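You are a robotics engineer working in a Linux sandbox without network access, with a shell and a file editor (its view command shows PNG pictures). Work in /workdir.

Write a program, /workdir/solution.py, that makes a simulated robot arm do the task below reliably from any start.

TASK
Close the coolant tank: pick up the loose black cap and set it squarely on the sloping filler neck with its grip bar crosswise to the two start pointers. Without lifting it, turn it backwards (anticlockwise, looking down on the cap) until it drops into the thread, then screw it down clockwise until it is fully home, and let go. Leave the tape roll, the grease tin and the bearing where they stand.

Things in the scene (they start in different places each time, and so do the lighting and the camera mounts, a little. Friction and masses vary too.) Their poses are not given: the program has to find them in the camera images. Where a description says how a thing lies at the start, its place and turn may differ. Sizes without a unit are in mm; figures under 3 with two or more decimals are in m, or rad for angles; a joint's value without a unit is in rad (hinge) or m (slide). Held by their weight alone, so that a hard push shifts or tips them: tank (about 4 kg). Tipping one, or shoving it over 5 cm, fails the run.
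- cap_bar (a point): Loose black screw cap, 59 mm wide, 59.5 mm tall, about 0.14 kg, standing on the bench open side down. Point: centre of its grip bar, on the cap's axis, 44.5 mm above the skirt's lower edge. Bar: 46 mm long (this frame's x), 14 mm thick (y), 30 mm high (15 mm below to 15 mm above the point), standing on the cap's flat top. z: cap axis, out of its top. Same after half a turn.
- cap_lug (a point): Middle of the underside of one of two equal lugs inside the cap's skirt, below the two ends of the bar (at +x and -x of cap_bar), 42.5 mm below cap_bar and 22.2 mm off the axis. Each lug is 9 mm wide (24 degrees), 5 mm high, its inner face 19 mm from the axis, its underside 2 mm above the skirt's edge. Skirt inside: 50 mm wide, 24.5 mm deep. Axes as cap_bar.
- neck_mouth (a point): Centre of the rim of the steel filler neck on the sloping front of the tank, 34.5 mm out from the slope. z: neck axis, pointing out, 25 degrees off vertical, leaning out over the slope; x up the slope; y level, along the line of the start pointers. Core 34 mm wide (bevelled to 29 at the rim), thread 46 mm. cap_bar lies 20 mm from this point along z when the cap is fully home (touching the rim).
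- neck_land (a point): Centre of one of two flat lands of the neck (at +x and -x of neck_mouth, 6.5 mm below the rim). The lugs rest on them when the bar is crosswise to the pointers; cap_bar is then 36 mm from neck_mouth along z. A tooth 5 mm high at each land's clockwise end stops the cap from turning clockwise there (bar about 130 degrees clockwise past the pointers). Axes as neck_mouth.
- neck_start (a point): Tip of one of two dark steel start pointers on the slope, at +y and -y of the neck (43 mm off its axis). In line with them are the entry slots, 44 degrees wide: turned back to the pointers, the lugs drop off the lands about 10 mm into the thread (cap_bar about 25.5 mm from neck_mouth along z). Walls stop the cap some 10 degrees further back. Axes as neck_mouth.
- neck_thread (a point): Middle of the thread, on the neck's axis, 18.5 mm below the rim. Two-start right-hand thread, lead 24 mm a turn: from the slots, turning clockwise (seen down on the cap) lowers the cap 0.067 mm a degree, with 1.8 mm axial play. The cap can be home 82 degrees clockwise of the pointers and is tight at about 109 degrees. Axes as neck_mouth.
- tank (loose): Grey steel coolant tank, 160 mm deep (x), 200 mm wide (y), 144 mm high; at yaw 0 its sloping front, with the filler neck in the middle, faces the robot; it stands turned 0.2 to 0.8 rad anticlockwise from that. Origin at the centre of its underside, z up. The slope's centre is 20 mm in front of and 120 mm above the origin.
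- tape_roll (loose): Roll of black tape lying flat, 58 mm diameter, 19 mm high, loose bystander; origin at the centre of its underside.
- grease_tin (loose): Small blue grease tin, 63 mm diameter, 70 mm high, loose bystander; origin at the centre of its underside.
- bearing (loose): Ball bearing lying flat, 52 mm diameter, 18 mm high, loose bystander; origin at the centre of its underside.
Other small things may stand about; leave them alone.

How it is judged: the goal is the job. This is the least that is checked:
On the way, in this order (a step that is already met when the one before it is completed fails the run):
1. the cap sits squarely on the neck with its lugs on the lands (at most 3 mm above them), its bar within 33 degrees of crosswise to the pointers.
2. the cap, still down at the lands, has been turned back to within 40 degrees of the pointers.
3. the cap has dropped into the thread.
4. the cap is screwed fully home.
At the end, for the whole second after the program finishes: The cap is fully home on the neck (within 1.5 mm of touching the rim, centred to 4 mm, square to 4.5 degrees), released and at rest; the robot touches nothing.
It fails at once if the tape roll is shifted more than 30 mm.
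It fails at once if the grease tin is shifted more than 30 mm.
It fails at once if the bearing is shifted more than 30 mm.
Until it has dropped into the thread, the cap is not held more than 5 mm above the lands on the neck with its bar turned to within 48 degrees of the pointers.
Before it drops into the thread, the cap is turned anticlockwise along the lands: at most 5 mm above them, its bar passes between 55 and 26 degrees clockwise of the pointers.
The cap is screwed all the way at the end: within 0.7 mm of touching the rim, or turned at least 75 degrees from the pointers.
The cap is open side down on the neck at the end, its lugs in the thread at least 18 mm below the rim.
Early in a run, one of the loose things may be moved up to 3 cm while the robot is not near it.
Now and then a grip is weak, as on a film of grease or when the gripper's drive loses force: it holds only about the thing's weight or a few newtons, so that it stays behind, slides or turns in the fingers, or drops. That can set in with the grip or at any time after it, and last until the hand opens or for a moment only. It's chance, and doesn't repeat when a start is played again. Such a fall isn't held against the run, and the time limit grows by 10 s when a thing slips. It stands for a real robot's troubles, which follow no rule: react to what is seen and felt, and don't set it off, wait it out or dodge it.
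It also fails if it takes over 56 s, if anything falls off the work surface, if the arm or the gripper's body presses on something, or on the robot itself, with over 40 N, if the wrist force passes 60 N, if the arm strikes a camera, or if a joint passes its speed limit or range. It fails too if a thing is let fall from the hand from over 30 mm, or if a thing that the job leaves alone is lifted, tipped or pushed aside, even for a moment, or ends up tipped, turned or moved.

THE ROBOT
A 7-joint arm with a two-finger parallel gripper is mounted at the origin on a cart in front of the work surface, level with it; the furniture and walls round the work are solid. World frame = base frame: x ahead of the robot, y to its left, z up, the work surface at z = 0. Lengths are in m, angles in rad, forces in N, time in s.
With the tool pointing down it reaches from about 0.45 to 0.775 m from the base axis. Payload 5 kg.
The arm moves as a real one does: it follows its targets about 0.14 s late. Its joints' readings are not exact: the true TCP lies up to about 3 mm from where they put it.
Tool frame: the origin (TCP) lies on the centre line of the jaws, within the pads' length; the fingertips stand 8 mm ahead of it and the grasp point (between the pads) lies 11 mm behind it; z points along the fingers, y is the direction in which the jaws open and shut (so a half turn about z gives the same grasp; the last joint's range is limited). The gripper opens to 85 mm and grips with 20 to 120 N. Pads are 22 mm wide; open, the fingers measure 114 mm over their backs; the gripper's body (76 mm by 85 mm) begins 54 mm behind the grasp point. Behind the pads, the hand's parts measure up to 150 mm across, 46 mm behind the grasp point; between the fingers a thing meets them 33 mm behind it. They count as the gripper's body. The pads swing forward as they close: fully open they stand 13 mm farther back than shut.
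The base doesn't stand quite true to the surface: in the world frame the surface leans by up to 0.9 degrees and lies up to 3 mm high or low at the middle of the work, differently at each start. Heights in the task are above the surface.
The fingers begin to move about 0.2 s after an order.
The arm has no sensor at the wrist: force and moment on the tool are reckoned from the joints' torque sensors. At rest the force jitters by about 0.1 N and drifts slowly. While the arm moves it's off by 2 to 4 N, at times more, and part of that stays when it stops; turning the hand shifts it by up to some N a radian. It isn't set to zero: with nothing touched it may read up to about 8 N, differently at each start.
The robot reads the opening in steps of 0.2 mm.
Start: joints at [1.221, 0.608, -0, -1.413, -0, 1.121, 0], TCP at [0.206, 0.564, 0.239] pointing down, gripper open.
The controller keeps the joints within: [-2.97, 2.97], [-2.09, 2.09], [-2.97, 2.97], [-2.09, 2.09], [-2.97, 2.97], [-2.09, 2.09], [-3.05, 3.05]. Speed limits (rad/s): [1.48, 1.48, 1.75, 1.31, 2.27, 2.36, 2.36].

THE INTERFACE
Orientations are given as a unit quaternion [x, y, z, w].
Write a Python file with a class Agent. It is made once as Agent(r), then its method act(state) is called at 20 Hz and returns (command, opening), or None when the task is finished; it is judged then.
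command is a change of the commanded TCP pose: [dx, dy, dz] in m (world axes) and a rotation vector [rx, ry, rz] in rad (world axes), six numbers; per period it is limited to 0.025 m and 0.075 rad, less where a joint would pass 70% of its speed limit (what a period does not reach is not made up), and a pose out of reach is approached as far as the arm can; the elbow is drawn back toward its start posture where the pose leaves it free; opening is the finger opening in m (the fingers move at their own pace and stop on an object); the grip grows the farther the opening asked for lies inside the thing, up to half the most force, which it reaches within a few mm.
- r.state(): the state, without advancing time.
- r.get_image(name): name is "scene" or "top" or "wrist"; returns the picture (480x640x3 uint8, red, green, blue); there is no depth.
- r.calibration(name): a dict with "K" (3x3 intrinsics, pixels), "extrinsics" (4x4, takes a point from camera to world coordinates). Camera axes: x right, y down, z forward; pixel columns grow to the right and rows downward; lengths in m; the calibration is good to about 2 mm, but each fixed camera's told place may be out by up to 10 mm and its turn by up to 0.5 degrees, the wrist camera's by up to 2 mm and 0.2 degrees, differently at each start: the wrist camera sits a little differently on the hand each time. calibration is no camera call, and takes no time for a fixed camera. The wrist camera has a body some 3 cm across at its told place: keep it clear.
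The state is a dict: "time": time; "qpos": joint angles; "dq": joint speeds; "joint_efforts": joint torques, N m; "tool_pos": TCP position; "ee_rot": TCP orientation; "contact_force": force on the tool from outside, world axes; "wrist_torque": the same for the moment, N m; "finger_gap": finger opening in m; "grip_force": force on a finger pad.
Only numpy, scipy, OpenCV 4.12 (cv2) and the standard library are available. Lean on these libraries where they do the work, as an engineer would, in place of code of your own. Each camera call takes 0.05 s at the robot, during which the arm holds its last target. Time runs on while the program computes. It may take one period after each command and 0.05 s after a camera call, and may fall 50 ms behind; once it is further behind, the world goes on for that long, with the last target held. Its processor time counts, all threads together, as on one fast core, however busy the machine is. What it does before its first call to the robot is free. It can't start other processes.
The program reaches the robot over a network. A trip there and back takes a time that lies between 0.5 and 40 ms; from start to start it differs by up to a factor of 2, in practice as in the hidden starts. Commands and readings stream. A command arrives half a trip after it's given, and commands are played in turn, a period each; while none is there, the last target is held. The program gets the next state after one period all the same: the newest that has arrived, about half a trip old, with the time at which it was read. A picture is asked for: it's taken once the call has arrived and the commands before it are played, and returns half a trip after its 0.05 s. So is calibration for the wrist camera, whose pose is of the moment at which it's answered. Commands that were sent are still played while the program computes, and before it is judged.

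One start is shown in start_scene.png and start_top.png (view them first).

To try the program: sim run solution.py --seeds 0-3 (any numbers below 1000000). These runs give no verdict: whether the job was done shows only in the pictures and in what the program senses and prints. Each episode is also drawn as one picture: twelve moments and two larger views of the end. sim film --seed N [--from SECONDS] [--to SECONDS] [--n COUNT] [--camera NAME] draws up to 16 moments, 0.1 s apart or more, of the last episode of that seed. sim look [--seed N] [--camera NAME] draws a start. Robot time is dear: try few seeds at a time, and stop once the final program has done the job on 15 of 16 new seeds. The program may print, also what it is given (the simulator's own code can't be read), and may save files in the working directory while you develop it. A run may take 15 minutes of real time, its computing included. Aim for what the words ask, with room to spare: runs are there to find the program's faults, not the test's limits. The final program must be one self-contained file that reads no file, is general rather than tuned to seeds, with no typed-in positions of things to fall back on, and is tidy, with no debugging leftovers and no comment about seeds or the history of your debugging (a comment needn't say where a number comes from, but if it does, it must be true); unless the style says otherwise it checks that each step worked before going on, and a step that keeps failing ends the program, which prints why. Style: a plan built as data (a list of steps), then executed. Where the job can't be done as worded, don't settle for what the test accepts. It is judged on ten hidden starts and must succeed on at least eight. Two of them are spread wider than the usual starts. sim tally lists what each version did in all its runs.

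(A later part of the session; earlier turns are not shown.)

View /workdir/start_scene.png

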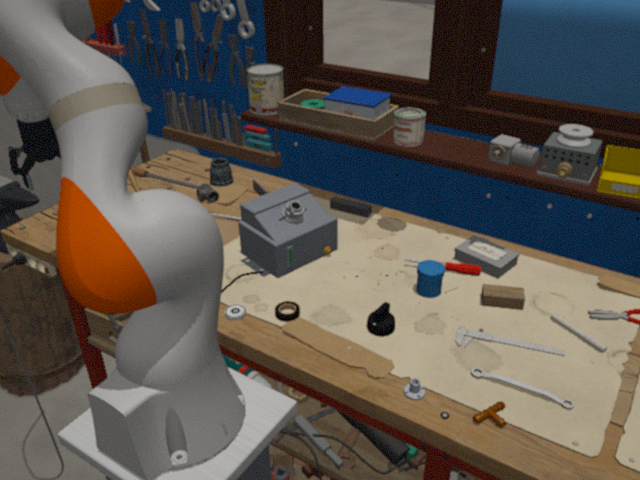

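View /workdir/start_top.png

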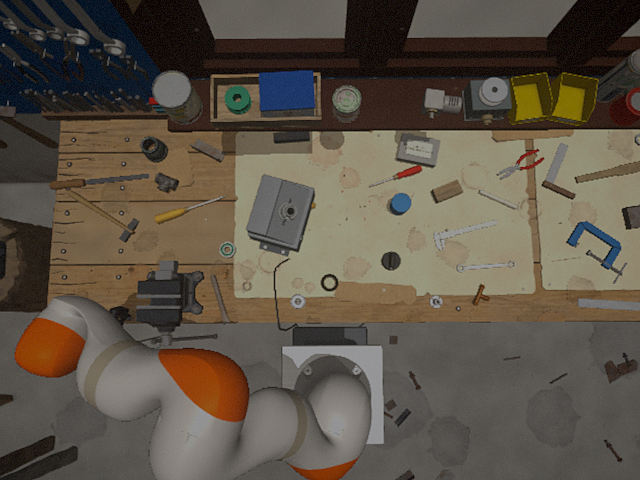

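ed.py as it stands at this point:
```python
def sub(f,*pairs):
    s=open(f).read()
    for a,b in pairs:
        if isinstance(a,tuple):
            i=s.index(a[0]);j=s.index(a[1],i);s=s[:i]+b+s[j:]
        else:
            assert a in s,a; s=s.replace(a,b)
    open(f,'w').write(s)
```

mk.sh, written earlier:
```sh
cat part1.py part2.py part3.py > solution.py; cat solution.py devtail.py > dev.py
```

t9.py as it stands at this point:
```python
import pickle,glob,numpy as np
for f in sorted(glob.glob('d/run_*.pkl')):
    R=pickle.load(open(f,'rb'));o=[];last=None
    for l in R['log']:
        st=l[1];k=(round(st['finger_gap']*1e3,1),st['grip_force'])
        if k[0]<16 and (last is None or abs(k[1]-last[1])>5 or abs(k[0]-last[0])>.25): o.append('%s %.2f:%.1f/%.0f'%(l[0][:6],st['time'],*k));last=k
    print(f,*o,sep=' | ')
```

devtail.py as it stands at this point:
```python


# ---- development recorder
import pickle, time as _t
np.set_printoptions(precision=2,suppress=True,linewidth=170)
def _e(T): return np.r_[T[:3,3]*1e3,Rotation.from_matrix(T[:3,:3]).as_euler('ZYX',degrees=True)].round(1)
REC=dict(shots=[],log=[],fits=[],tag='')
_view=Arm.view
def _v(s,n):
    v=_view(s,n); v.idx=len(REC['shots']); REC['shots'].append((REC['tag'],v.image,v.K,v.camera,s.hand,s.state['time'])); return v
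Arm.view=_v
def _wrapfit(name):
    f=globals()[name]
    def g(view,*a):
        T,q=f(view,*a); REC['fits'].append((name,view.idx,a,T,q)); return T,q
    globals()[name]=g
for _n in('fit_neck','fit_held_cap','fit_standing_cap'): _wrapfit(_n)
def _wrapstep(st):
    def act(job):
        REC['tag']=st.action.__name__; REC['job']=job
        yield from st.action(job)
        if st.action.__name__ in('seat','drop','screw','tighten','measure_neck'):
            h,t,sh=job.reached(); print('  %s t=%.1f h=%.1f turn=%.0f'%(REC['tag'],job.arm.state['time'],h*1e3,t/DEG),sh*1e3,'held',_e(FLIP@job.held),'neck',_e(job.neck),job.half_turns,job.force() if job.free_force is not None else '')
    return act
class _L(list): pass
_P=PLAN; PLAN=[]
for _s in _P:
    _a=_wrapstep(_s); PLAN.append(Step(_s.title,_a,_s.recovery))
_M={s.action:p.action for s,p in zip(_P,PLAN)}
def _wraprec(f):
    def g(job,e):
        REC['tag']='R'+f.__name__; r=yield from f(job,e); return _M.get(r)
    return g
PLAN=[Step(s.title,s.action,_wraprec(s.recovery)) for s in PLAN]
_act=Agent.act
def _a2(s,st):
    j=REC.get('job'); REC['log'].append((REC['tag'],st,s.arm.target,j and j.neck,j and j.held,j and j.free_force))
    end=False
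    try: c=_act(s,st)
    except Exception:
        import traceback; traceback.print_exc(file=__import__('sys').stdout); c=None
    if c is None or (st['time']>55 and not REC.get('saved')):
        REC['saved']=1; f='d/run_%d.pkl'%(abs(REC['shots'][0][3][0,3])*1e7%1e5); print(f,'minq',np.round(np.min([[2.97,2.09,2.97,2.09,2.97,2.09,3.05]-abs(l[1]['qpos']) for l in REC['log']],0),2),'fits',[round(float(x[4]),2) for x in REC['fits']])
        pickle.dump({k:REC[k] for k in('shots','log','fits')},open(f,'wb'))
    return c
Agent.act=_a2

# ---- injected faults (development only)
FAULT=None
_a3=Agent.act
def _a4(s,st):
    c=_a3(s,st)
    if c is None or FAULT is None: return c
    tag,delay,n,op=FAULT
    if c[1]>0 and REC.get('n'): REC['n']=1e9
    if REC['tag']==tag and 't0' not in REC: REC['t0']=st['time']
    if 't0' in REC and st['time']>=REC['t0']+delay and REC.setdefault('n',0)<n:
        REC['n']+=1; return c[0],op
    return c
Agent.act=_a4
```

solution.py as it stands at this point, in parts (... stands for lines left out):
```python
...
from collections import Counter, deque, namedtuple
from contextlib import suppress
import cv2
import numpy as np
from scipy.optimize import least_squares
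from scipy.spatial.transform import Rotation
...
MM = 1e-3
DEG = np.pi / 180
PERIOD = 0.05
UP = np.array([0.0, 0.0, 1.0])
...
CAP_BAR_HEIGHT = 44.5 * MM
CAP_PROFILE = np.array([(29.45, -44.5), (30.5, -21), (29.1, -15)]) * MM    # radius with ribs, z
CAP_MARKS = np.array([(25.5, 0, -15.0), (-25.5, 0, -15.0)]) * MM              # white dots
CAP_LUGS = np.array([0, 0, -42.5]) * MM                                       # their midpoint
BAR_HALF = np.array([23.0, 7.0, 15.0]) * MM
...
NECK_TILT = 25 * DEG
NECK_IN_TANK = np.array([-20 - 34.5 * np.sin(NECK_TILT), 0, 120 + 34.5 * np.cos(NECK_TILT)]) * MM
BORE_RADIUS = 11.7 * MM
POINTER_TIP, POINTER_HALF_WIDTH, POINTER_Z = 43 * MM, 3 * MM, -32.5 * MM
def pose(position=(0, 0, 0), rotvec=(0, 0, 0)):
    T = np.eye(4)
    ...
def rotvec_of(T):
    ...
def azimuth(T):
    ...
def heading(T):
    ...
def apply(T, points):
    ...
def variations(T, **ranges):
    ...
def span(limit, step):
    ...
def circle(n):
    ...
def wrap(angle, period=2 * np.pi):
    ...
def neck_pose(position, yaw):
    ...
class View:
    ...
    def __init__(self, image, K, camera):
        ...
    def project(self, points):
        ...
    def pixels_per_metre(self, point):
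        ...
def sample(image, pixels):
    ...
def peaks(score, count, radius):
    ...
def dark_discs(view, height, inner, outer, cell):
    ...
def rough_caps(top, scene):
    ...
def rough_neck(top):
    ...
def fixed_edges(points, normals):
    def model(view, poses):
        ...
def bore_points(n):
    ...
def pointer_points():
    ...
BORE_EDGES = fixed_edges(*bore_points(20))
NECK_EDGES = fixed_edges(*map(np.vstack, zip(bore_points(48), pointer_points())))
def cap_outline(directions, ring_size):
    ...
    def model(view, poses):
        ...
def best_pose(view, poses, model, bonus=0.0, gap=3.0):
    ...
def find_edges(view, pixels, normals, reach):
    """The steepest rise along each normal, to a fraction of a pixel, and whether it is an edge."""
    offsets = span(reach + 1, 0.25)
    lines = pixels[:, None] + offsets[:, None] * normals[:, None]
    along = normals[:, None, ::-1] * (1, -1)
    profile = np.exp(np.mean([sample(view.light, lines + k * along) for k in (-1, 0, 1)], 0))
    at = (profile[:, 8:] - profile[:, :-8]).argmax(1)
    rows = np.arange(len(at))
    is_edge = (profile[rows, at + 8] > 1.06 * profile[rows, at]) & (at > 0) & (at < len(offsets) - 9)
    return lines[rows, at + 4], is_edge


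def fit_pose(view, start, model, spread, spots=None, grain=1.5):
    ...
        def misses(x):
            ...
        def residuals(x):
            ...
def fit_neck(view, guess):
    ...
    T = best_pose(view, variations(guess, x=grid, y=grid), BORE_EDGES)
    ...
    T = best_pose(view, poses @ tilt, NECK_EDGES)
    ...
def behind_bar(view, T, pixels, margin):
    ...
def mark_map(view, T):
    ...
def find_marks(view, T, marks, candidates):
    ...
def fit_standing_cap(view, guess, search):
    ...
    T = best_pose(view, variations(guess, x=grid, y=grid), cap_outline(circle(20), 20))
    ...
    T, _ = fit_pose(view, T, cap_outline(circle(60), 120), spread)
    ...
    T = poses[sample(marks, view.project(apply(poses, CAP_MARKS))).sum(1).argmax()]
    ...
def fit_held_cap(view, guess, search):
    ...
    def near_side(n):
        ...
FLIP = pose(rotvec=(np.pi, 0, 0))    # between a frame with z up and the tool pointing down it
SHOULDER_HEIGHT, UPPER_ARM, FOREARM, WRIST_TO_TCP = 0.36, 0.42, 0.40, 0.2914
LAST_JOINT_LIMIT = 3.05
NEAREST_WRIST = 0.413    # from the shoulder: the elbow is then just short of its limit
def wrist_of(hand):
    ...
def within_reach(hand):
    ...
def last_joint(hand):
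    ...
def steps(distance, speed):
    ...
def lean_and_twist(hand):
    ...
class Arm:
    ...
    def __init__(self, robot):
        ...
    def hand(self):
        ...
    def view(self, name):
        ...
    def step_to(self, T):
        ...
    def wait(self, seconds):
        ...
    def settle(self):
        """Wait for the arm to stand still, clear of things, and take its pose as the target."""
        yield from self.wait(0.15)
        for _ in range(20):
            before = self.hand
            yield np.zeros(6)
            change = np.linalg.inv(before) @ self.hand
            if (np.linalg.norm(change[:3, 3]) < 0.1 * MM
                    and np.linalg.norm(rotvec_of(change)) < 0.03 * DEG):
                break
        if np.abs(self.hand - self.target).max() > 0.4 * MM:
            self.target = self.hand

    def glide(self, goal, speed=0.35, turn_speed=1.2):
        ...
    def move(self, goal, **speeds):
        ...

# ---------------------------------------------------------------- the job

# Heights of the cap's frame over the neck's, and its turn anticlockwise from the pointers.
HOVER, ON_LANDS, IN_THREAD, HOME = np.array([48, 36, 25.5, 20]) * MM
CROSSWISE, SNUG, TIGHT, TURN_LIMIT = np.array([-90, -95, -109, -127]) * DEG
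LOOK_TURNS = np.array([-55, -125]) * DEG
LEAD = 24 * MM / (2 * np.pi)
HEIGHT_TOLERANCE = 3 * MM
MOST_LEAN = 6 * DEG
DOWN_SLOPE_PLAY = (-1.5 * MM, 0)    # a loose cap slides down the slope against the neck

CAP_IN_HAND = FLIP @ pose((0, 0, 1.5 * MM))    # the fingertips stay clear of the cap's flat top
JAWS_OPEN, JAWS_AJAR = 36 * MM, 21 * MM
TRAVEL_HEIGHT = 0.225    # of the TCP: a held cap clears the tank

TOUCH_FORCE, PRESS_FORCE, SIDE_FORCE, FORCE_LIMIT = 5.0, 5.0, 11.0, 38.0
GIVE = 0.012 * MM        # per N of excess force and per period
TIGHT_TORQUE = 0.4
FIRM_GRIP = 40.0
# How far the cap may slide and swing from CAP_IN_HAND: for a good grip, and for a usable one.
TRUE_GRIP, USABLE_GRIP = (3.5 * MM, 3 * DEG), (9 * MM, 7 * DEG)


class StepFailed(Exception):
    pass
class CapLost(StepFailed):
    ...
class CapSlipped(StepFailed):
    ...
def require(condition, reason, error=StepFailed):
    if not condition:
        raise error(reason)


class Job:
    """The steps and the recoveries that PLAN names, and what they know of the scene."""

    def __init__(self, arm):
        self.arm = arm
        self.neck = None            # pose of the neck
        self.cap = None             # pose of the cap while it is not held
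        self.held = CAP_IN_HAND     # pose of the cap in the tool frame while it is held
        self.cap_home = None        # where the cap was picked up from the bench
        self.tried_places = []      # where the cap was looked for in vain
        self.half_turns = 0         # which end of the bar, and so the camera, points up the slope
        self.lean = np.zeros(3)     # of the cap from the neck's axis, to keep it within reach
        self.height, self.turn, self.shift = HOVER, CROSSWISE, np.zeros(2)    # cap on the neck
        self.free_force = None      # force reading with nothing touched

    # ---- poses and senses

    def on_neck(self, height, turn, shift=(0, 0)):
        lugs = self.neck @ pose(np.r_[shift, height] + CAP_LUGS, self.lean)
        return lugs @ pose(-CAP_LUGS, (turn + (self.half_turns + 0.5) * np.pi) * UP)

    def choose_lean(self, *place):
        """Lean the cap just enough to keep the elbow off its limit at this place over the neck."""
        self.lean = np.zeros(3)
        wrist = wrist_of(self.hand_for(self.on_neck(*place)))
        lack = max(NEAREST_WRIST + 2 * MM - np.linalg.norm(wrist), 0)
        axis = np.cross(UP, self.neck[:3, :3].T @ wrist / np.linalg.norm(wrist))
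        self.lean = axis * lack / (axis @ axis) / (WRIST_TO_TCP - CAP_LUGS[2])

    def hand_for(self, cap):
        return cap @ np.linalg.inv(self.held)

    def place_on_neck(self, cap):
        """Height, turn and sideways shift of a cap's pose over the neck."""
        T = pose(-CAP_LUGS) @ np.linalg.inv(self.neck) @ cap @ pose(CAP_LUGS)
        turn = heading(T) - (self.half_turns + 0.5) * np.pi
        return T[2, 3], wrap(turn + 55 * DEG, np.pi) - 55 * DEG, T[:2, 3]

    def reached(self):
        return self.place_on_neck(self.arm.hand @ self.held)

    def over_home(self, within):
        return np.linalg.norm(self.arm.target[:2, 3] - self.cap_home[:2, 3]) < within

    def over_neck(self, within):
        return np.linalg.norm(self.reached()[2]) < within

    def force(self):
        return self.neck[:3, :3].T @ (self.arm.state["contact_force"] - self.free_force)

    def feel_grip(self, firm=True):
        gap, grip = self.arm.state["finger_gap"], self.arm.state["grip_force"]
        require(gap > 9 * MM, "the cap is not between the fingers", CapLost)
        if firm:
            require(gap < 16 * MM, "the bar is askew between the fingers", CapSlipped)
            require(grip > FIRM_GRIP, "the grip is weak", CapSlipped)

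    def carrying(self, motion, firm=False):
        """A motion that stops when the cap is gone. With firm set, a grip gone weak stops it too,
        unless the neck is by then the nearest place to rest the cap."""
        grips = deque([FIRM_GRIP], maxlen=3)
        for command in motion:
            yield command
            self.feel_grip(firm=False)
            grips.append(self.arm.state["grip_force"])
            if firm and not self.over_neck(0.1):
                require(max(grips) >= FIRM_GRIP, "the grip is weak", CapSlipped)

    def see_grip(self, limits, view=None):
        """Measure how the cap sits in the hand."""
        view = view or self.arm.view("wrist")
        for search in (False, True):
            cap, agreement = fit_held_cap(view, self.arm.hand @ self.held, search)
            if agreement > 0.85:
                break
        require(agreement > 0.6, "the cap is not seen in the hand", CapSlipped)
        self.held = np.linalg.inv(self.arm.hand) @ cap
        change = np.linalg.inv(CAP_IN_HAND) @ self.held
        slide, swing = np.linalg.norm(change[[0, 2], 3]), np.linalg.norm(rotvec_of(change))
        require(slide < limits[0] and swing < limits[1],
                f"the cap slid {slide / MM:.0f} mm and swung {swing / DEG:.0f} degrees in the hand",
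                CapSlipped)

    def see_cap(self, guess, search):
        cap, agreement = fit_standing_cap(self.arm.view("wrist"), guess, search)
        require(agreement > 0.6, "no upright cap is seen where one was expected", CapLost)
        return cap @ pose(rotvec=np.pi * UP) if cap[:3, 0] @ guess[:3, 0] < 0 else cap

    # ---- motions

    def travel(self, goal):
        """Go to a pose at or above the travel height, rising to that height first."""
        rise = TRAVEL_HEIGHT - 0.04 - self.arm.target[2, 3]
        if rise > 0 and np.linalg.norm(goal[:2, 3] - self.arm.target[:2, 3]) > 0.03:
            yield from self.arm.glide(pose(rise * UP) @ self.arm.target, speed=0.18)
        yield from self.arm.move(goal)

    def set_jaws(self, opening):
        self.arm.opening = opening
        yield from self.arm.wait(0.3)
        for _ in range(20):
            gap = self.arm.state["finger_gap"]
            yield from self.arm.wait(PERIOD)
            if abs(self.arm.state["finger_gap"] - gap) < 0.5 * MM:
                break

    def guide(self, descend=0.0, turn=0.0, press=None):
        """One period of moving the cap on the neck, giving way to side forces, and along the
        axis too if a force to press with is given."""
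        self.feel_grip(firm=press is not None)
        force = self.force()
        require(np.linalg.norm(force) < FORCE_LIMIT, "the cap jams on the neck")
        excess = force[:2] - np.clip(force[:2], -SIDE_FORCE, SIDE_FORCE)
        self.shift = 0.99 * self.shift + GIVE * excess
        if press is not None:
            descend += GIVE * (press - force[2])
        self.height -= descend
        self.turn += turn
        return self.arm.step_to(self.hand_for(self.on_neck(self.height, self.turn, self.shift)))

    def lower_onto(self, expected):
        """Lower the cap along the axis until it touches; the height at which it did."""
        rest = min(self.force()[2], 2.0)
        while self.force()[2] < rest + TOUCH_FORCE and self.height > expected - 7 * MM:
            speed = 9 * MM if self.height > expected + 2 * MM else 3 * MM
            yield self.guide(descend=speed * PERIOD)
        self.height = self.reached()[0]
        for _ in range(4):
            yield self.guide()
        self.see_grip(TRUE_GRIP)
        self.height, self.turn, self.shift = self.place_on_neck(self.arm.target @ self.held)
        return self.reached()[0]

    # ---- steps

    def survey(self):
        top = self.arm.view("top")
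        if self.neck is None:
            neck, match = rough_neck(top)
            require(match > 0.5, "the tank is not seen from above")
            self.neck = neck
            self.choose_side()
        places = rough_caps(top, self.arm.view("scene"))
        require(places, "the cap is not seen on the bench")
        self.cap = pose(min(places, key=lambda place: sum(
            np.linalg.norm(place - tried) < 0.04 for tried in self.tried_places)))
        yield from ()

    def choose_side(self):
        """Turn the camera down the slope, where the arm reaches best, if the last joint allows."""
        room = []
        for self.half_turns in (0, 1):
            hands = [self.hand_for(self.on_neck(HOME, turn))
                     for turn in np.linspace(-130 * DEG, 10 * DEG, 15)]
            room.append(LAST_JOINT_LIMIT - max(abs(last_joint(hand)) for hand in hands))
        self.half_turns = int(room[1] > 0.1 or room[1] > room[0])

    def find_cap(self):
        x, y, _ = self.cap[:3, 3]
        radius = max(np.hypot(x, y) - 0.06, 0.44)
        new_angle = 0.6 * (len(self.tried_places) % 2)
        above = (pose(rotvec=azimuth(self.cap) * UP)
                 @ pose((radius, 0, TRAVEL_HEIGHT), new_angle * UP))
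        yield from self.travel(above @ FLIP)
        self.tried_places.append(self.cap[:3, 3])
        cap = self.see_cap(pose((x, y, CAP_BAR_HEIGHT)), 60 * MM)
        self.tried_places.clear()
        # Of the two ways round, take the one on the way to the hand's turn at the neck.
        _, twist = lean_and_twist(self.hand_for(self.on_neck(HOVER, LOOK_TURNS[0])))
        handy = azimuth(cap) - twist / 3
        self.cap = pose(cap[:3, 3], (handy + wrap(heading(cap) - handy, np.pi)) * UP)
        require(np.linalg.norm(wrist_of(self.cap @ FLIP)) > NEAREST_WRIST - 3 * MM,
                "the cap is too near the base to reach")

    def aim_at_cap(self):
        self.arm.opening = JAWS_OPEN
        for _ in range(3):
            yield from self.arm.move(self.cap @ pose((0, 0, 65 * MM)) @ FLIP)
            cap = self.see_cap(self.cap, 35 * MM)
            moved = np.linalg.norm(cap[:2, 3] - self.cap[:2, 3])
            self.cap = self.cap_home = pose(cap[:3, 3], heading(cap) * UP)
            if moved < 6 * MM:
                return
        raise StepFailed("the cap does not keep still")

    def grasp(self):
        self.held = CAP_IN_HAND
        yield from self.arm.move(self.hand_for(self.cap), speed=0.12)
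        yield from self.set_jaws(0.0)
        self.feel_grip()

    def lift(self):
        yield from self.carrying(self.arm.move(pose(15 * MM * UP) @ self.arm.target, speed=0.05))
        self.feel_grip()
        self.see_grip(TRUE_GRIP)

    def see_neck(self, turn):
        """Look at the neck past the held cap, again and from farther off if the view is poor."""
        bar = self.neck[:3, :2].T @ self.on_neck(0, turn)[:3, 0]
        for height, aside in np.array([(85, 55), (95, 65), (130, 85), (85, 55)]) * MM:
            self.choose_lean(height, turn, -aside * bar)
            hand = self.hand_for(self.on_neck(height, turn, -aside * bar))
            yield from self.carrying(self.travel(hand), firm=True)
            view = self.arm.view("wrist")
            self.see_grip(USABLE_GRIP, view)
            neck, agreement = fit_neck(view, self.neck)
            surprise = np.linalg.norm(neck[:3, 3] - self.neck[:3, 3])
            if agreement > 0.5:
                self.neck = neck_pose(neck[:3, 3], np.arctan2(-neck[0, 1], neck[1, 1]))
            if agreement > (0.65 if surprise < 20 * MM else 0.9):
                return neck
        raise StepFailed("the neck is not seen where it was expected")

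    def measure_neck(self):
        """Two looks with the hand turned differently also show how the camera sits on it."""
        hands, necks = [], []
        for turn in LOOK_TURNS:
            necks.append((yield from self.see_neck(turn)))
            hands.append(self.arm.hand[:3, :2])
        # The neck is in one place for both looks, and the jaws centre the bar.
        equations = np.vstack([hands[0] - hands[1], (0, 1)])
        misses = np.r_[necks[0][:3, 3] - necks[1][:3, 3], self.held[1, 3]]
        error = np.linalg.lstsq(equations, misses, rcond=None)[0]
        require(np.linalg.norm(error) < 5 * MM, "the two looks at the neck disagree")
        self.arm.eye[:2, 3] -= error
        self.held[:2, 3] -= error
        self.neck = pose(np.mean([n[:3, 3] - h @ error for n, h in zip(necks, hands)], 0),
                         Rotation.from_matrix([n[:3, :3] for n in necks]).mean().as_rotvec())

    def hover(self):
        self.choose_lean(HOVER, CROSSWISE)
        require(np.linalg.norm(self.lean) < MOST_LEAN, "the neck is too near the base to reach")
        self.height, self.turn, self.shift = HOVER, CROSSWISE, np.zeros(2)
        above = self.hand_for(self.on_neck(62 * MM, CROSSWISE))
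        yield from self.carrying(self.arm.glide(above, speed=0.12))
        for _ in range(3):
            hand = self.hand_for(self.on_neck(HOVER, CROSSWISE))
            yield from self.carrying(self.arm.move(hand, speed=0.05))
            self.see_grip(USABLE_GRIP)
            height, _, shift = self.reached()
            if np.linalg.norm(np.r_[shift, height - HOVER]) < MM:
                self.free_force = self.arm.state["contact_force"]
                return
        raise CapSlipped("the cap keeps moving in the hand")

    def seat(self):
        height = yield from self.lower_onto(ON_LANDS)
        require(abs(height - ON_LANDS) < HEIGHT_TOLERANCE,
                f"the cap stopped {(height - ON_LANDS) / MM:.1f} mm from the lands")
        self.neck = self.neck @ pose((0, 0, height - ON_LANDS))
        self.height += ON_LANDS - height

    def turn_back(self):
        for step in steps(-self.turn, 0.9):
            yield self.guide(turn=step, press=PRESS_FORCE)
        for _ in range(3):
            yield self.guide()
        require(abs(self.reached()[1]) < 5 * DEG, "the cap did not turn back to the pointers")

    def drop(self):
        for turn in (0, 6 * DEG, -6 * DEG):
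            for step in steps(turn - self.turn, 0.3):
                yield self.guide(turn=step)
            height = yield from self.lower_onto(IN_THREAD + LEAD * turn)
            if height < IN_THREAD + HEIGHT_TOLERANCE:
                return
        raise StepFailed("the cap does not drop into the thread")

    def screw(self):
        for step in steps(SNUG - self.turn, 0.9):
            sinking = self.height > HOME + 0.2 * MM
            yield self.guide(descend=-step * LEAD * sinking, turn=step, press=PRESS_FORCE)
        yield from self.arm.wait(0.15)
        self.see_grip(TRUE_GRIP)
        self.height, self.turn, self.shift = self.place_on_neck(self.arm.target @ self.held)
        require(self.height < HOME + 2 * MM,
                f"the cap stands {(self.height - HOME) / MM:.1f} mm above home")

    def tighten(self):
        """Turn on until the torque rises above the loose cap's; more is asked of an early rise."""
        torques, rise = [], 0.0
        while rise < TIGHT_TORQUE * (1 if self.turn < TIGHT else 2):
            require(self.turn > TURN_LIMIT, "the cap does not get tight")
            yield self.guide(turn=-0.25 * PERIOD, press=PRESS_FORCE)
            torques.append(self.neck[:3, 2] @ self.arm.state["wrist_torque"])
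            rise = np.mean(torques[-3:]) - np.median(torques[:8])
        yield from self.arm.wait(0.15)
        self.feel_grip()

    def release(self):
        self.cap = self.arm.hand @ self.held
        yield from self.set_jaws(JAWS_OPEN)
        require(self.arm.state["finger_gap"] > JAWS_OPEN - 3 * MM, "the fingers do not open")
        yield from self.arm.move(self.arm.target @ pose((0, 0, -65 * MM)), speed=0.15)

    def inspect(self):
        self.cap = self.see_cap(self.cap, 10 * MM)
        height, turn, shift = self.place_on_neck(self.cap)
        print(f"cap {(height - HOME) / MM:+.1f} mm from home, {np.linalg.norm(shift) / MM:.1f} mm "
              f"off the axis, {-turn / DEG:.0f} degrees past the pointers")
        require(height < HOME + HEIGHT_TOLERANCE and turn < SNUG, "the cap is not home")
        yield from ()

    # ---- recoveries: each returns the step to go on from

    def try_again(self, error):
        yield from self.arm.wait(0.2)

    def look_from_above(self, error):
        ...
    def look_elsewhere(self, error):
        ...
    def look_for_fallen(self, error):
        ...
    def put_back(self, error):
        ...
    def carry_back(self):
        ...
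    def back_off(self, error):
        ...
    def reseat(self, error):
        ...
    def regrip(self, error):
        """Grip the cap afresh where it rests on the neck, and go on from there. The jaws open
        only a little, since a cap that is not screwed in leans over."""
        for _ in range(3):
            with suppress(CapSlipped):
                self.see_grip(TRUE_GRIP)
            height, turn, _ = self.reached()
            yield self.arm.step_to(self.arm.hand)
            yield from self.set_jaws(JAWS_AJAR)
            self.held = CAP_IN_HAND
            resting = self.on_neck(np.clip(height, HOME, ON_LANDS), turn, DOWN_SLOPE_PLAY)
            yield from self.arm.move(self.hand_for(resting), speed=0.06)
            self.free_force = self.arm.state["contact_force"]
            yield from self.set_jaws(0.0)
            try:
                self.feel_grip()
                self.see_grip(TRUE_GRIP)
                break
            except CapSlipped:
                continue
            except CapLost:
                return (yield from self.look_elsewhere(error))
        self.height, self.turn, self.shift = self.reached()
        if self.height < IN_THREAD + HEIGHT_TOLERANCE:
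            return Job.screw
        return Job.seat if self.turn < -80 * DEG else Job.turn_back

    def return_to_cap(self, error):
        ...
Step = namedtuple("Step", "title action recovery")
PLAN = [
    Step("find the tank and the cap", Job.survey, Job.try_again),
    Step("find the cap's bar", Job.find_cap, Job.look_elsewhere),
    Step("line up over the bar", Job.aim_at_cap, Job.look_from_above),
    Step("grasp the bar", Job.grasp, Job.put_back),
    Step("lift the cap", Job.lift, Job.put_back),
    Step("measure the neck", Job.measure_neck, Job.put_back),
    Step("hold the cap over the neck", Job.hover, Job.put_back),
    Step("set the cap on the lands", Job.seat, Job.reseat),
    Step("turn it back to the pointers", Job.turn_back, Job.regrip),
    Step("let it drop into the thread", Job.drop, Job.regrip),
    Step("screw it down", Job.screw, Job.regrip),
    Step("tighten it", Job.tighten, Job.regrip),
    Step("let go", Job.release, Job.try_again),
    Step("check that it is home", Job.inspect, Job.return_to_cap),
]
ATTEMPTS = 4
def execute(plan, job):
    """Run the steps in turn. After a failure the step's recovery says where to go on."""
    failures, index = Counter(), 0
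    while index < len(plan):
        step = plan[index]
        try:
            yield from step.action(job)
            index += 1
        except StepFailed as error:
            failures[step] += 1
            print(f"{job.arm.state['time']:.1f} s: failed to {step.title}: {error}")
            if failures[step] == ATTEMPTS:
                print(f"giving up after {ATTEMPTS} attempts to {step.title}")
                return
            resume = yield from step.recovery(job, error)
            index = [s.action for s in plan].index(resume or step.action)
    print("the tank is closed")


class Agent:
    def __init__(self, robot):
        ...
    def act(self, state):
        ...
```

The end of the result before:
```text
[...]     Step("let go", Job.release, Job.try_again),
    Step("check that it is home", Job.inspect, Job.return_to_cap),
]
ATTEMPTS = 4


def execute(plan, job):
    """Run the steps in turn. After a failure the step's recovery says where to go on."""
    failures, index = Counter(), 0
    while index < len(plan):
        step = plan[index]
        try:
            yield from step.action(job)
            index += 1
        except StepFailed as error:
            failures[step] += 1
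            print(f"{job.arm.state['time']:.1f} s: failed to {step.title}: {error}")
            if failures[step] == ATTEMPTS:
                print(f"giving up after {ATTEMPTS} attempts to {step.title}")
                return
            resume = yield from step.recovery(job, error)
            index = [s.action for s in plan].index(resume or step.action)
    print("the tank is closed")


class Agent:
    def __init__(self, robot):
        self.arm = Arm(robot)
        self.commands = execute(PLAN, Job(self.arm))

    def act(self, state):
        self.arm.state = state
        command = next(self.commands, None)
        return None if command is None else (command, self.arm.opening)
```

```bash
cd /workdir; python3 - <<'E'
import pickle,glob,numpy as np
for f in sorted(glob.glob('d/run_*.pkl')):
    R=pickle.load(open(f,'rb'));o=[]
    for tag,sg in(('turn_back',-1),('screw',1),('tighten',1)):
        m=np.array([l[1]['wrist_torque']@l[3][:3,2] for l in R['log'] if l[0]==tag])
        if len(m)>11:o.append((tag,round(float((sg*(m[10:]-m[:-10])).max()),2)))
    print(o)
from ed import sub
sub('part3.py',
("TIGHT_TORQUE = 0.4\n","TIGHT_TORQUE, JAM_TORQUE = 0.4, 1.1\n"),
("        self.free_force = None      # force reading with nothing touched\n","        self.free_force = None      # force reading with nothing touched\n        self.torques = deque(maxlen=10)    # the latest ones about the neck's axis\n"),
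("""        require(np.linalg.norm(force) < FORCE_LIMIT, "the cap jams on the neck")
""","""        self.torques.append(self.neck[:3, 2] @ self.arm.state["wrist_torque"])
        resistance = np.sign(turn) * (self.torques[0] - self.torques[-1])
        require(np.linalg.norm(force) < FORCE_LIMIT and resistance < JAM_TORQUE,
                "the cap jams on the neck")
"""),
("""            torques.append(self.neck[:3, 2] @ self.arm.state["wrist_torque"])
            rise""","""            torques.append(self.torques[-1])
            rise"""),
("    def over_home(","    def zero_forces(self):\n        self.free_force = self.arm.state[\"contact_force\"]\n        self.torques.clear()\n\n    def over_home("),
("                self.free_force = self.arm.state[\"contact_force\"]\n                return","                self.zero_forces()\n                return"),
("            self.free_force = self.arm.state[\"contact_force\"]\n            yield from self.set_jaws","            self.zero_forces()\n            yield from self.set_jaws"),
("            if height < IN_THREAD + HEIGHT_TOLERANCE:\n                return\n","            if height < IN_THREAD + LEAD * turn + AXIAL_PLAY:\n                return\n"),
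("LEAD = 24 * MM / (2 * np.pi)\n","LEAD, AXIAL_PLAY = 24 * MM / (2 * np.pi), 1.8 * MM\n"),
("        for self.half_turns in (0, 1):\n","        for half_turns in (0, 1):\n            self.half_turns = half_turns\n"),
("self.tried_places)))\n        yield from ()\n","self.tried_places)))\n"),
("\"the cap is not home\")\n        yield from ()\n","\"the cap is not home\")\n"),
("        yield from ()\n        return Job.find_cap","        yield from self.arm.glide(pose(60 * MM * UP) @ self.arm.target)\n        return Job.find_cap"),
("            yield from step.action(job)\n","            yield from step.action(job) or ()\n"),
("        yield from self.arm.wait(0.15)\n        self.feel_grip()\n\n    def release","        yield from self.arm.wait(0.15)\n        self.feel_grip()\n\n    def release"),
('"""Go to a pose at or above the travel height, rising to that height first."""','"""Go to a high pose, first rising clear of the things on the bench."""'),
("TRAVEL_HEIGHT = 0.225    # of the TCP: a held cap clears the tank","CLEAR_HEIGHT, LOOK_HEIGHT = 0.185, 0.225    # of the TCP over the bench"),
("TRAVEL_HEIGHT - 0.04 -","CLEAR_HEIGHT -"),("TRAVEL_HEIGHT","LOOK_HEIGHT"),
("    # ---- recoveries: each returns the step to go on from","    # ---- recoveries: each returns the step to go on from, or nothing to repeat the same one"),
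)
sub('part2.py',('"""Wait for the arm to stand still, clear of things, and take its pose as the target."""','"""Wait for the free arm to stand still; if it fell short, go on from where it is."""'))
sub('part1.py',("        is_edge = ","        is_edge = ") if False else ("    is_edge = (profile[rows, at + 8] > 1.06 * profile[rows, at]) & (at > 0) & (at < len(offsets) - 9)\n","    inside = (at > 0) & (at < len(offsets) - 9)\n    is_edge = inside & (profile[rows, at + 8] > 1.06 * profile[rows, at])\n"))
sub('devtail.py',("yield from st.action(job)","yield from st.action(job) or ()"))
E
sh mk.sh; awk 'length>100{print FILENAME": "FNR}' solution.py; rm d/run_*; sim run solution.py --seeds 100-107
```

```text
[('turn_back', 0.29), ('screw', 0.21), ('tighten', 0.33)]
[('turn_back', 0.71), ('screw', 0.76), ('tighten', 0.46)]
[('turn_back', 0.19), ('screw', 0.34), ('tighten', 0.46)]
[]
seed 100: ran (35.95 s, 0.07 s of it while the program computed)
  peaks (forces smoothed over 0.04 s; joint_speed as a share of its limit): {'wrist_N': 11.0, 'joint_speed': 0.47}
  printed:
    7.4 s: failed to measure the neck: the grip is weak
    22.9 s: failed to set the cap on the lands: the cap slid 5 mm and swung 2 degrees in the hand
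    cap -0.3 mm from home, 0.6 mm off the axis, 114 degrees past the pointers
    the tank is closed
seed 101: ran (30.92 s, 0.06 s of it while the program computed)
  peaks (forces smoothed over 0.04 s; joint_speed as a share of its limit): {'wrist_N': 8.86, 'joint_speed': 0.47}
  printed:
    17.2 s: failed to turn it back to the pointers: the cap jams on the neck
    18.6 s: failed to turn it back to the pointers: the grip is weak
    24.0 s: failed to screw it down: the cap jams on the neck
    cap -0.4 mm from home, 1.2 mm off the axis, 109 degrees past the pointers
    the tank is closed
seed 102: ran (28.37 s, 0.07 s of it while the program computed)
  peaks (forces smoothed over 0.04 s; joint_speed as a share of its limit): {'wrist_N': 10.09, 'joint_speed': 0.46}
  printed:
    cap -3.9 mm from home, 3.1 mm off the axis, 120 degrees past the pointers
    the tank is closed
seed 103: ran (28.57 s, 0.11 s of it while the program computed)
  peaks (forces smoothed over 0.04 s; joint_speed as a share of its limit): {'wrist_N': 8.05, 'joint_speed': 0.51}
  printed:
    cap -0.2 mm from home, 0.6 mm off the axis, 114 degrees past the pointers
    the tank is closed
seed 104: ran (27.24 s)
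  peaks (forces smoothed over 0.04 s; joint_speed as a share of its limit): {'wrist_N': 9.82, 'joint_speed': 0.49}
  printed:
    cap -0.3 mm from home, 1.0 mm off the axis, 118 degrees past the pointers
    the tank is closed
seed 105: ran (27.05 s, 0.12 s of it while the program computed)
  peaks (forces smoothed over 0.04 s; joint_speed as a share of its limit): {'wrist_N': 9.5, 'joint_speed': 0.45}
  printed:
    cap -0.1 mm from home, 0.5 mm off the axis, 109 degrees past the pointers
    the tank is closed
seed 106: ran (28.93 s, 0.05 s of it while the program computed)
  peaks (forces smoothed over 0.04 s; joint_speed as a share of its limit): {'wrist_N': 10.29, 'joint_speed': 0.48}
  printed:
    cap -0.3 mm from home, 0.8 mm off the axis, 119 degrees past the pointers
    the tank is closed
seed 107: ran (29.06 s, 0.11 s of it while the program computed)
  peaks (forces smoothed over 0.04 s; joint_speed as a share of its limit): {'wrist_N': 10.28, 'joint_speed': 0.51}
  printed:
    22.0 s: failed to screw it down: the cap jams on the neck
    cap -0.7 mm from home, 1.3 mm off the axis, 109 degrees past the pointers
    the tank is closed
seed 100 drawn, picture: /workdir/pics/film_41_100.png
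seed 101 drawn, picture: /workdir/pics/film_41_101.png
seed 102 drawn, picture: /workdir/pics/film_41_102.png
seed 103 drawn, picture: /workdir/pics/film_41_103.png
seed 104 drawn, picture: /workdir/pics/film_41_104.png
seed 105 drawn, picture: /workdir/pics/film_41_105.png
seed 106 drawn, picture: /workdir/pics/film_41_106.png
seed 107 drawn, picture: /workdir/pics/film_41_107.png
8 run
```

```bash
cd /workdir; sim run dev.py --seeds 101-102 | cut -c1-200;sim run dev.py --seeds 107 | cut -c1-200; python3 - <<'E'
import pickle,glob,numpy as np
np.set_printoptions(precision=1,suppress=True,linewidth=220)
for f in sorted(glob.glob('d/run_*.pkl')):
    R=pickle.load(open(f,'rb'));print(f)
    for tag in('turn_back','screw','tighten'):
        L=[l for l in R['log'] if l[0]==tag]
        m=np.array([l[1]['wrist_torque']@l[3][:3,2] for l in L]);print(tag,m-m[0])
        if tag=='screw':
            m=np.array([l[1]['joint_efforts'][6] for l in L]);print(' j7',m-m[0])
E
```

View /workdir/pics/film_41_102.png

```text
seed 101: ran (32.31 s, 0.05 s of it while the program computed)
  peaks (forces smoothed over 0.04 s; joint_speed as a share of its limit): {'wrist_N': 9.34, 'joint_speed': 0.52}
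  printed:
      measure_neck t=12.1 h=81.9 turn=-125 [ 42.19 -29.13] held [ 2.4  0.  -1.1 -0.1 -3.4 -0. ] neck [613.6 172.2 150.   60.8 -24.6  -0.6] 1 
    15.8 s: failed to set the cap on the lands: the cap slid 4 mm and swung 3 degrees in the hand
      seat t=17.8 h=36.0 turn=-90 [-1.06 -0.31] held [ 0.1  0.1  1.2 -0.1  0.4 -0. ] neck [613.6 172.2 150.   60.8 -24.6  -0.6] 1 [-0.6   1.35  3.87]
    19.2 s: failed to turn it back to the pointers: the cap jams on the neck
      drop t=23.4 h=26.0 turn=-0 [-0.88 -0.16] held [ 0.4  0.   1.3 -0.1  0.1 -0. ] neck [613.6 172.2 150.   60.8 -24.6  -0.6] 1 [1.04 2.65 5.02]
    24.3 s: failed to screw it down: the cap jams on the neck
      screw t=27.4 h=20.5 turn=-95 [-1.04 -0.13] held [ 0.5  0.1  1.2 -0.6  0.6 -0.1] neck [613.6 172.2 150.   60.8 -24.6  -0.6] 1 [-4.76  1.37  5.34]
      tighten t=29.4 h=20.4 turn=-120 [-0.52  0.36] held [ 0.5  0.1  1.2 -0.6  0.6 -0.1] neck [613.6 172.2 150.   60.8 -24.6  -0.6] 1 [-4.7   9.1   3.06]
    cap +0.0 mm from home, 1.1 mm off the axis, 119 degrees past the pointers
    the tank is closed
    d/run_55898.pkl minq [1.75 1.3  2.5  0.32 2.41 0.97 0.58] fits [1.0, 1.0, 0.95, 0.94, 0.95, 0.52, 0.95, 1.0, 0.94, 0.96, 0.96, 0.94, 0.94, 0.94, 0.94, 0.93, 0.94, 0.95, 0.97, 0.99]
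seed 102: ran (28.61 s, 0.05 s of it while the program computed)
  peaks (forces smoothed over 0.04 s; joint_speed as a share of its limit): {'wrist_N': 10.41, 'joint_speed': 0.46}
  printed:
      measure_neck t=13.4 h=85.4 turn=-125 [ 45.41 -32.32] held [-0.8  0.2  2.  -0.1  0.4 -0. ] neck [462.9 105.2 147.8  50.  -24.8   0.3] 1 
      seat t=16.9 h=36.0 turn=-90 [ 0.09 -0.04] held [-0.9  0.1  2.   0.1  0.5 -0.1] neck [462.5 104.7 149.   50.  -24.8   0.3] 1 [0.31 0.35 7.17]
      drop t=21.1 h=25.7 turn=-0 [ 0.02 -0.1 ] held [-0.9  0.1  2.1  0.1  0.3 -0.1] neck [462.5 104.7 149.   50.  -24.8   0.3] 1 [1.31 2.53 5.59]
      screw t=23.6 h=19.4 turn=-95 [ 0.81 -0.63] held [-0.9  0.4  2.   0.   1.5 -0.1] neck [462.5 104.7 149.   50.  -24.8   0.3] 1 [-2.24 -0.92  8.07]
      tighten t=25.7 h=17.6 turn=-122 [0.42 0.15] held [-0.9  0.4  2.   0.   1.5 -0.1] neck [462.5 104.7 149.   50.  -24.8   0.3] 1 [-1.49  6.01 -0.69]
    cap -4.0 mm from home, 3.2 mm off the axis, 121 degrees past the pointers
    the tank is closed
    d/run_63291.pkl minq [1.75 1.21 2.47 0.   2.37 0.97 0.56] fits [0.96, 0.96, 0.96, 0.94, 0.97, 0.95, 0.98, 0.93, 0.96, 0.97, 0.94, 1.0]
seed 101 drawn, picture: /workdir/pics/film_43_101.png
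seed 102 drawn, picture: /workdir/pics/film_43_102.png
2 run
seed 107: ran (29.06 s, 0.06 s of it while the program computed)
  peaks (forces smoothed over 0.04 s; joint_speed as a share of its limit): {'wrist_N': 9.74, 'joint_speed': 0.51}
  printed:
      measure_neck t=12.8 h=85.7 turn=-126 [ 44.7  -31.36] held [ 0.1 -0.1  2.8 -0.4 -0.4  0.1] neck [493.8  30.  149.3  65.3 -24.1   0.2] 1 
      seat t=16.5 h=36.0 turn=-90 [0.24 0.02] held [-0.1 -0.3  2.4 -0.1 -0.3  0.1] neck [493.8  29.9 149.6  65.3 -24.1   0.2] 1 [ 0.35 -0.44  3.75]
      drop t=20.8 h=25.9 turn=0 [0.15 0.09] held [-0.  -0.3  2.6 -0.1 -0.1  0.2] neck [493.8  29.9 149.6  65.3 -24.1   0.2] 1 [-3.87 -2.16  4.89]
    22.0 s: failed to screw it down: the cap jams on the neck
      screw t=24.8 h=20.5 turn=-95 [-1.11 -0.15] held [ 1.   0.1  1.4 -1.1  1.1  0.1] neck [493.8  29.9 149.6  65.3 -24.1   0.2] 1 [2.72 1.15 5.74]
      tighten t=26.1 h=20.5 turn=-111 [-0.86  0.28] held [ 1.   0.1  1.4 -1.1  1.1  0.1] neck [493.8  29.9 149.6  65.3 -24.1   0.2] 1 [3.01 2.17 3.5 ]
    cap -0.5 mm from home, 1.3 mm off the axis, 110 degrees past the pointers
    the tank is closed
    d/run_20342.pkl minq [1.75 1.22 2.45 0.12 2.37 0.97 0.95] fits [1.0, 1.0, 0.94, 0.96, 1.0, 0.95, 1.0, 0.95, 0.94, 0.95, 0.97, 0.92, 0.96, 1.0]
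seed 107 drawn, picture: /workdir/pics/film_44_107.png
1 run
d/run_20342.pkl
turn_back [ 0.   0.1  0.1  0.  -0.  -0.  -0.4 -0.4 -0.1 -0.3 -0.4 -0.2  0.5 -0.   0.2 -0.3 -0.8 -0.6 -0.7 -1.  -0.5 -0.3 -0.8 -0.2 -0.2 -0.4 -0.8 -0.7 -0.7 -0.7 -0.7 -1.  -0.5 -1.  -0.8 -0.9 -1.1 -1.2 -0.9 -0.9 -1.3 -1.3 -1.3
 -0.9 -0.7 -0.7 -0.7]
screw [ 0.  -0.1 -0.2 -0.1 -0.1 -0.2  0.1  0.   0.5  0.1  0.1 -0.2 -0.1 -0.2 -0.6  0.1 -0.2 -0.3  0.4 -0.  -0.   0.1  0.2  1.   0.1  0.1  0.2  0.2  0.3  0.4  0.3  0.5  0.3  0.9  0.9  0.5  0.4  0.2  0.6  0.6  0.8  0.5  0.8
  1.   0.9  0.7  0.9  1.   1.5  1.4  1.2  1.2  1.1  1.1  1.   1. ]
 j7 [ 0.  -0.   0.1  0.5  0.6  0.6  1.   1.   1.2  0.6  0.4 -0.   0.1 -0.1 -0.5  0.1 -0.2 -0.3  0.4  0.   0.1  0.1  0.3  1.1  0.9  0.5  0.   0.4  0.8  1.2  1.1  1.4  1.   1.4  1.2  0.8  0.5  0.3  0.7  0.6  0.8  0.5  0.9
  1.1  0.9  0.6  0.6  0.5  0.8  0.6  0.3  0.4  0.4  0.6  0.6  0.9]
tighten [ 0.  -0.  -0.2  0.2  0.3  0.3  0.   0.2 -0.1 -0.2 -0.2 -0.1  0.1  0.1  0.2  0.2  0.2 -0.   0.3  0.7  0.8  0.7  0.3  0.1  0.2]
d/run_55898.pkl
turn_back [ 0.  -0.   0.   0.1  0.1  0.2 -0.1 -0.1 -0.5 -0.4 -0.2 -0.5 -0.3 -0.3 -0.1 -0.5 -0.5 -0.2 -0.5 -0.4 -0.8 -0.7 -0.5 -0.9 -1.  -1.1 -1.4 -1.2 -1.2 -1.2 -1.3 -1.4 -1.4 -1.5 -1.2 -1.2 -1.6 -1.6 -1.7 -1.9 -2.  -2.1 -2.4
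 -1.9 -1.9 -2.4 -2.4 -2.4 -2.6 -2.8 -3.  -2.9 -2.8 -2.8]
screw [ 0.  -0.   0.   0.1 -0.  -0.1 -0.2  0.   0.2  0.7  0.5  0.5  0.8  0.4  1.   1.   1.1  1.2  1.2  1.1  1.   1.2  1.2  1.2  1.1  1.4  1.7  1.7  1.5  1.4  1.5  1.9  2.2  2.1  2.1  2.4  2.6  2.5  2.4  2.3  2.3  2.6  2.6
  2.6  2.7  2.5  2.6  2.4  2.5  2.6  2.6  2.7  2.8  2.9  2.9]
 j7 [0.  0.  0.2 0.6 0.6 0.8 0.7 0.9 0.9 1.2 0.9 0.7 1.  0.5 1.1 1.1 1.5 1.4 1.2 1.4 1.6 2.  2.1 2.1 1.8 2.  2.1 1.9 1.6 1.5 1.6 2.  2.3 2.2 2.2 2.5 2.7 2.6 2.4 2.4 2.4 2.6 2.7 2.7 2.6 2.3 2.2 1.7 1.6 1.6 1.8 2.  2.3 2.6
 2.7]
tighten [ 0.  -0.1 -0.  -0.1  0.2  0.2  0.1 -0.1 -0.1  0.2 -0.   0.1  0.2 -0.   0.1  0.1  0.   0.1  0.  -0.   0.1  0.   0.3  0.4  0.5  0.2  0.2  0.3  0.4  0.4  0.4  0.3  0.4  0.5  0.5  0.2  0.2  0.3]
d/run_63291.pkl
turn_back [ 0.   0.  -0.  -0.  -0.  -0.  -0.   0.  -0.  -0.  -0.1 -0.  -0.  -0.  -0.  -0.1 -0.  -0.1 -0.1 -0.1 -0.1 -0.1 -0.  -0.  -0.1 -0.1 -0.1 -0.1 -0.1 -0.1 -0.1 -0.1 -0.1 -0.1 -0.1 -0.1 -0.1 -0.1 -0.2 -0.1 -0.1 -0.2 -0.2
 -0.2 -0.2 -0.2 -0.2]
screw [ 0.  -0.  -0.   0.   0.  -0.  -0.   0.   0.1  0.2  0.   0.1  0.1  0.2  0.1  0.1  0.1  0.1  0.1  0.1  0.1  0.   0.1  0.1  0.1  0.1  0.1  0.1  0.1  0.1  0.1  0.1  0.2  0.2  0.2  0.3  0.3  0.3  0.5  0.3  0.4  0.4  0.5
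  0.5  0.6  0.6  0.5  0.5  0.6]
 j7 [ 0.   0.1  0.2  0.5  0.7  0.8  0.9  0.9  0.8  0.7  0.3  0.2  0.2  0.2  0.1  0.1  0.1  0.1  0.1  0.1  0.1  0.1  0.1  0.2  0.2  0.1  0.2  0.2  0.2  0.2  0.2  0.2  0.2  0.2  0.2  0.3  0.3  0.3  0.3 -0.  -0.1 -0.3 -0.4
 -0.5 -0.3 -0.2 -0.   0.2  0.3]
tighten [ 0.   0.1 -0.   0.1  0.1  0.2  0.1  0.2  0.3  0.3  0.2  0.3  0.3  0.3 -0.4 -0.3 -0.1  0.   0.1  0.2  0.2  0.3  0.3  0.3  0.2  0.2  0.2  0.2  0.2  0.2  0.3  0.3  0.4  0.4  0.4  0.5  0.6  0.6  0.6  0.1 -0. ]
```

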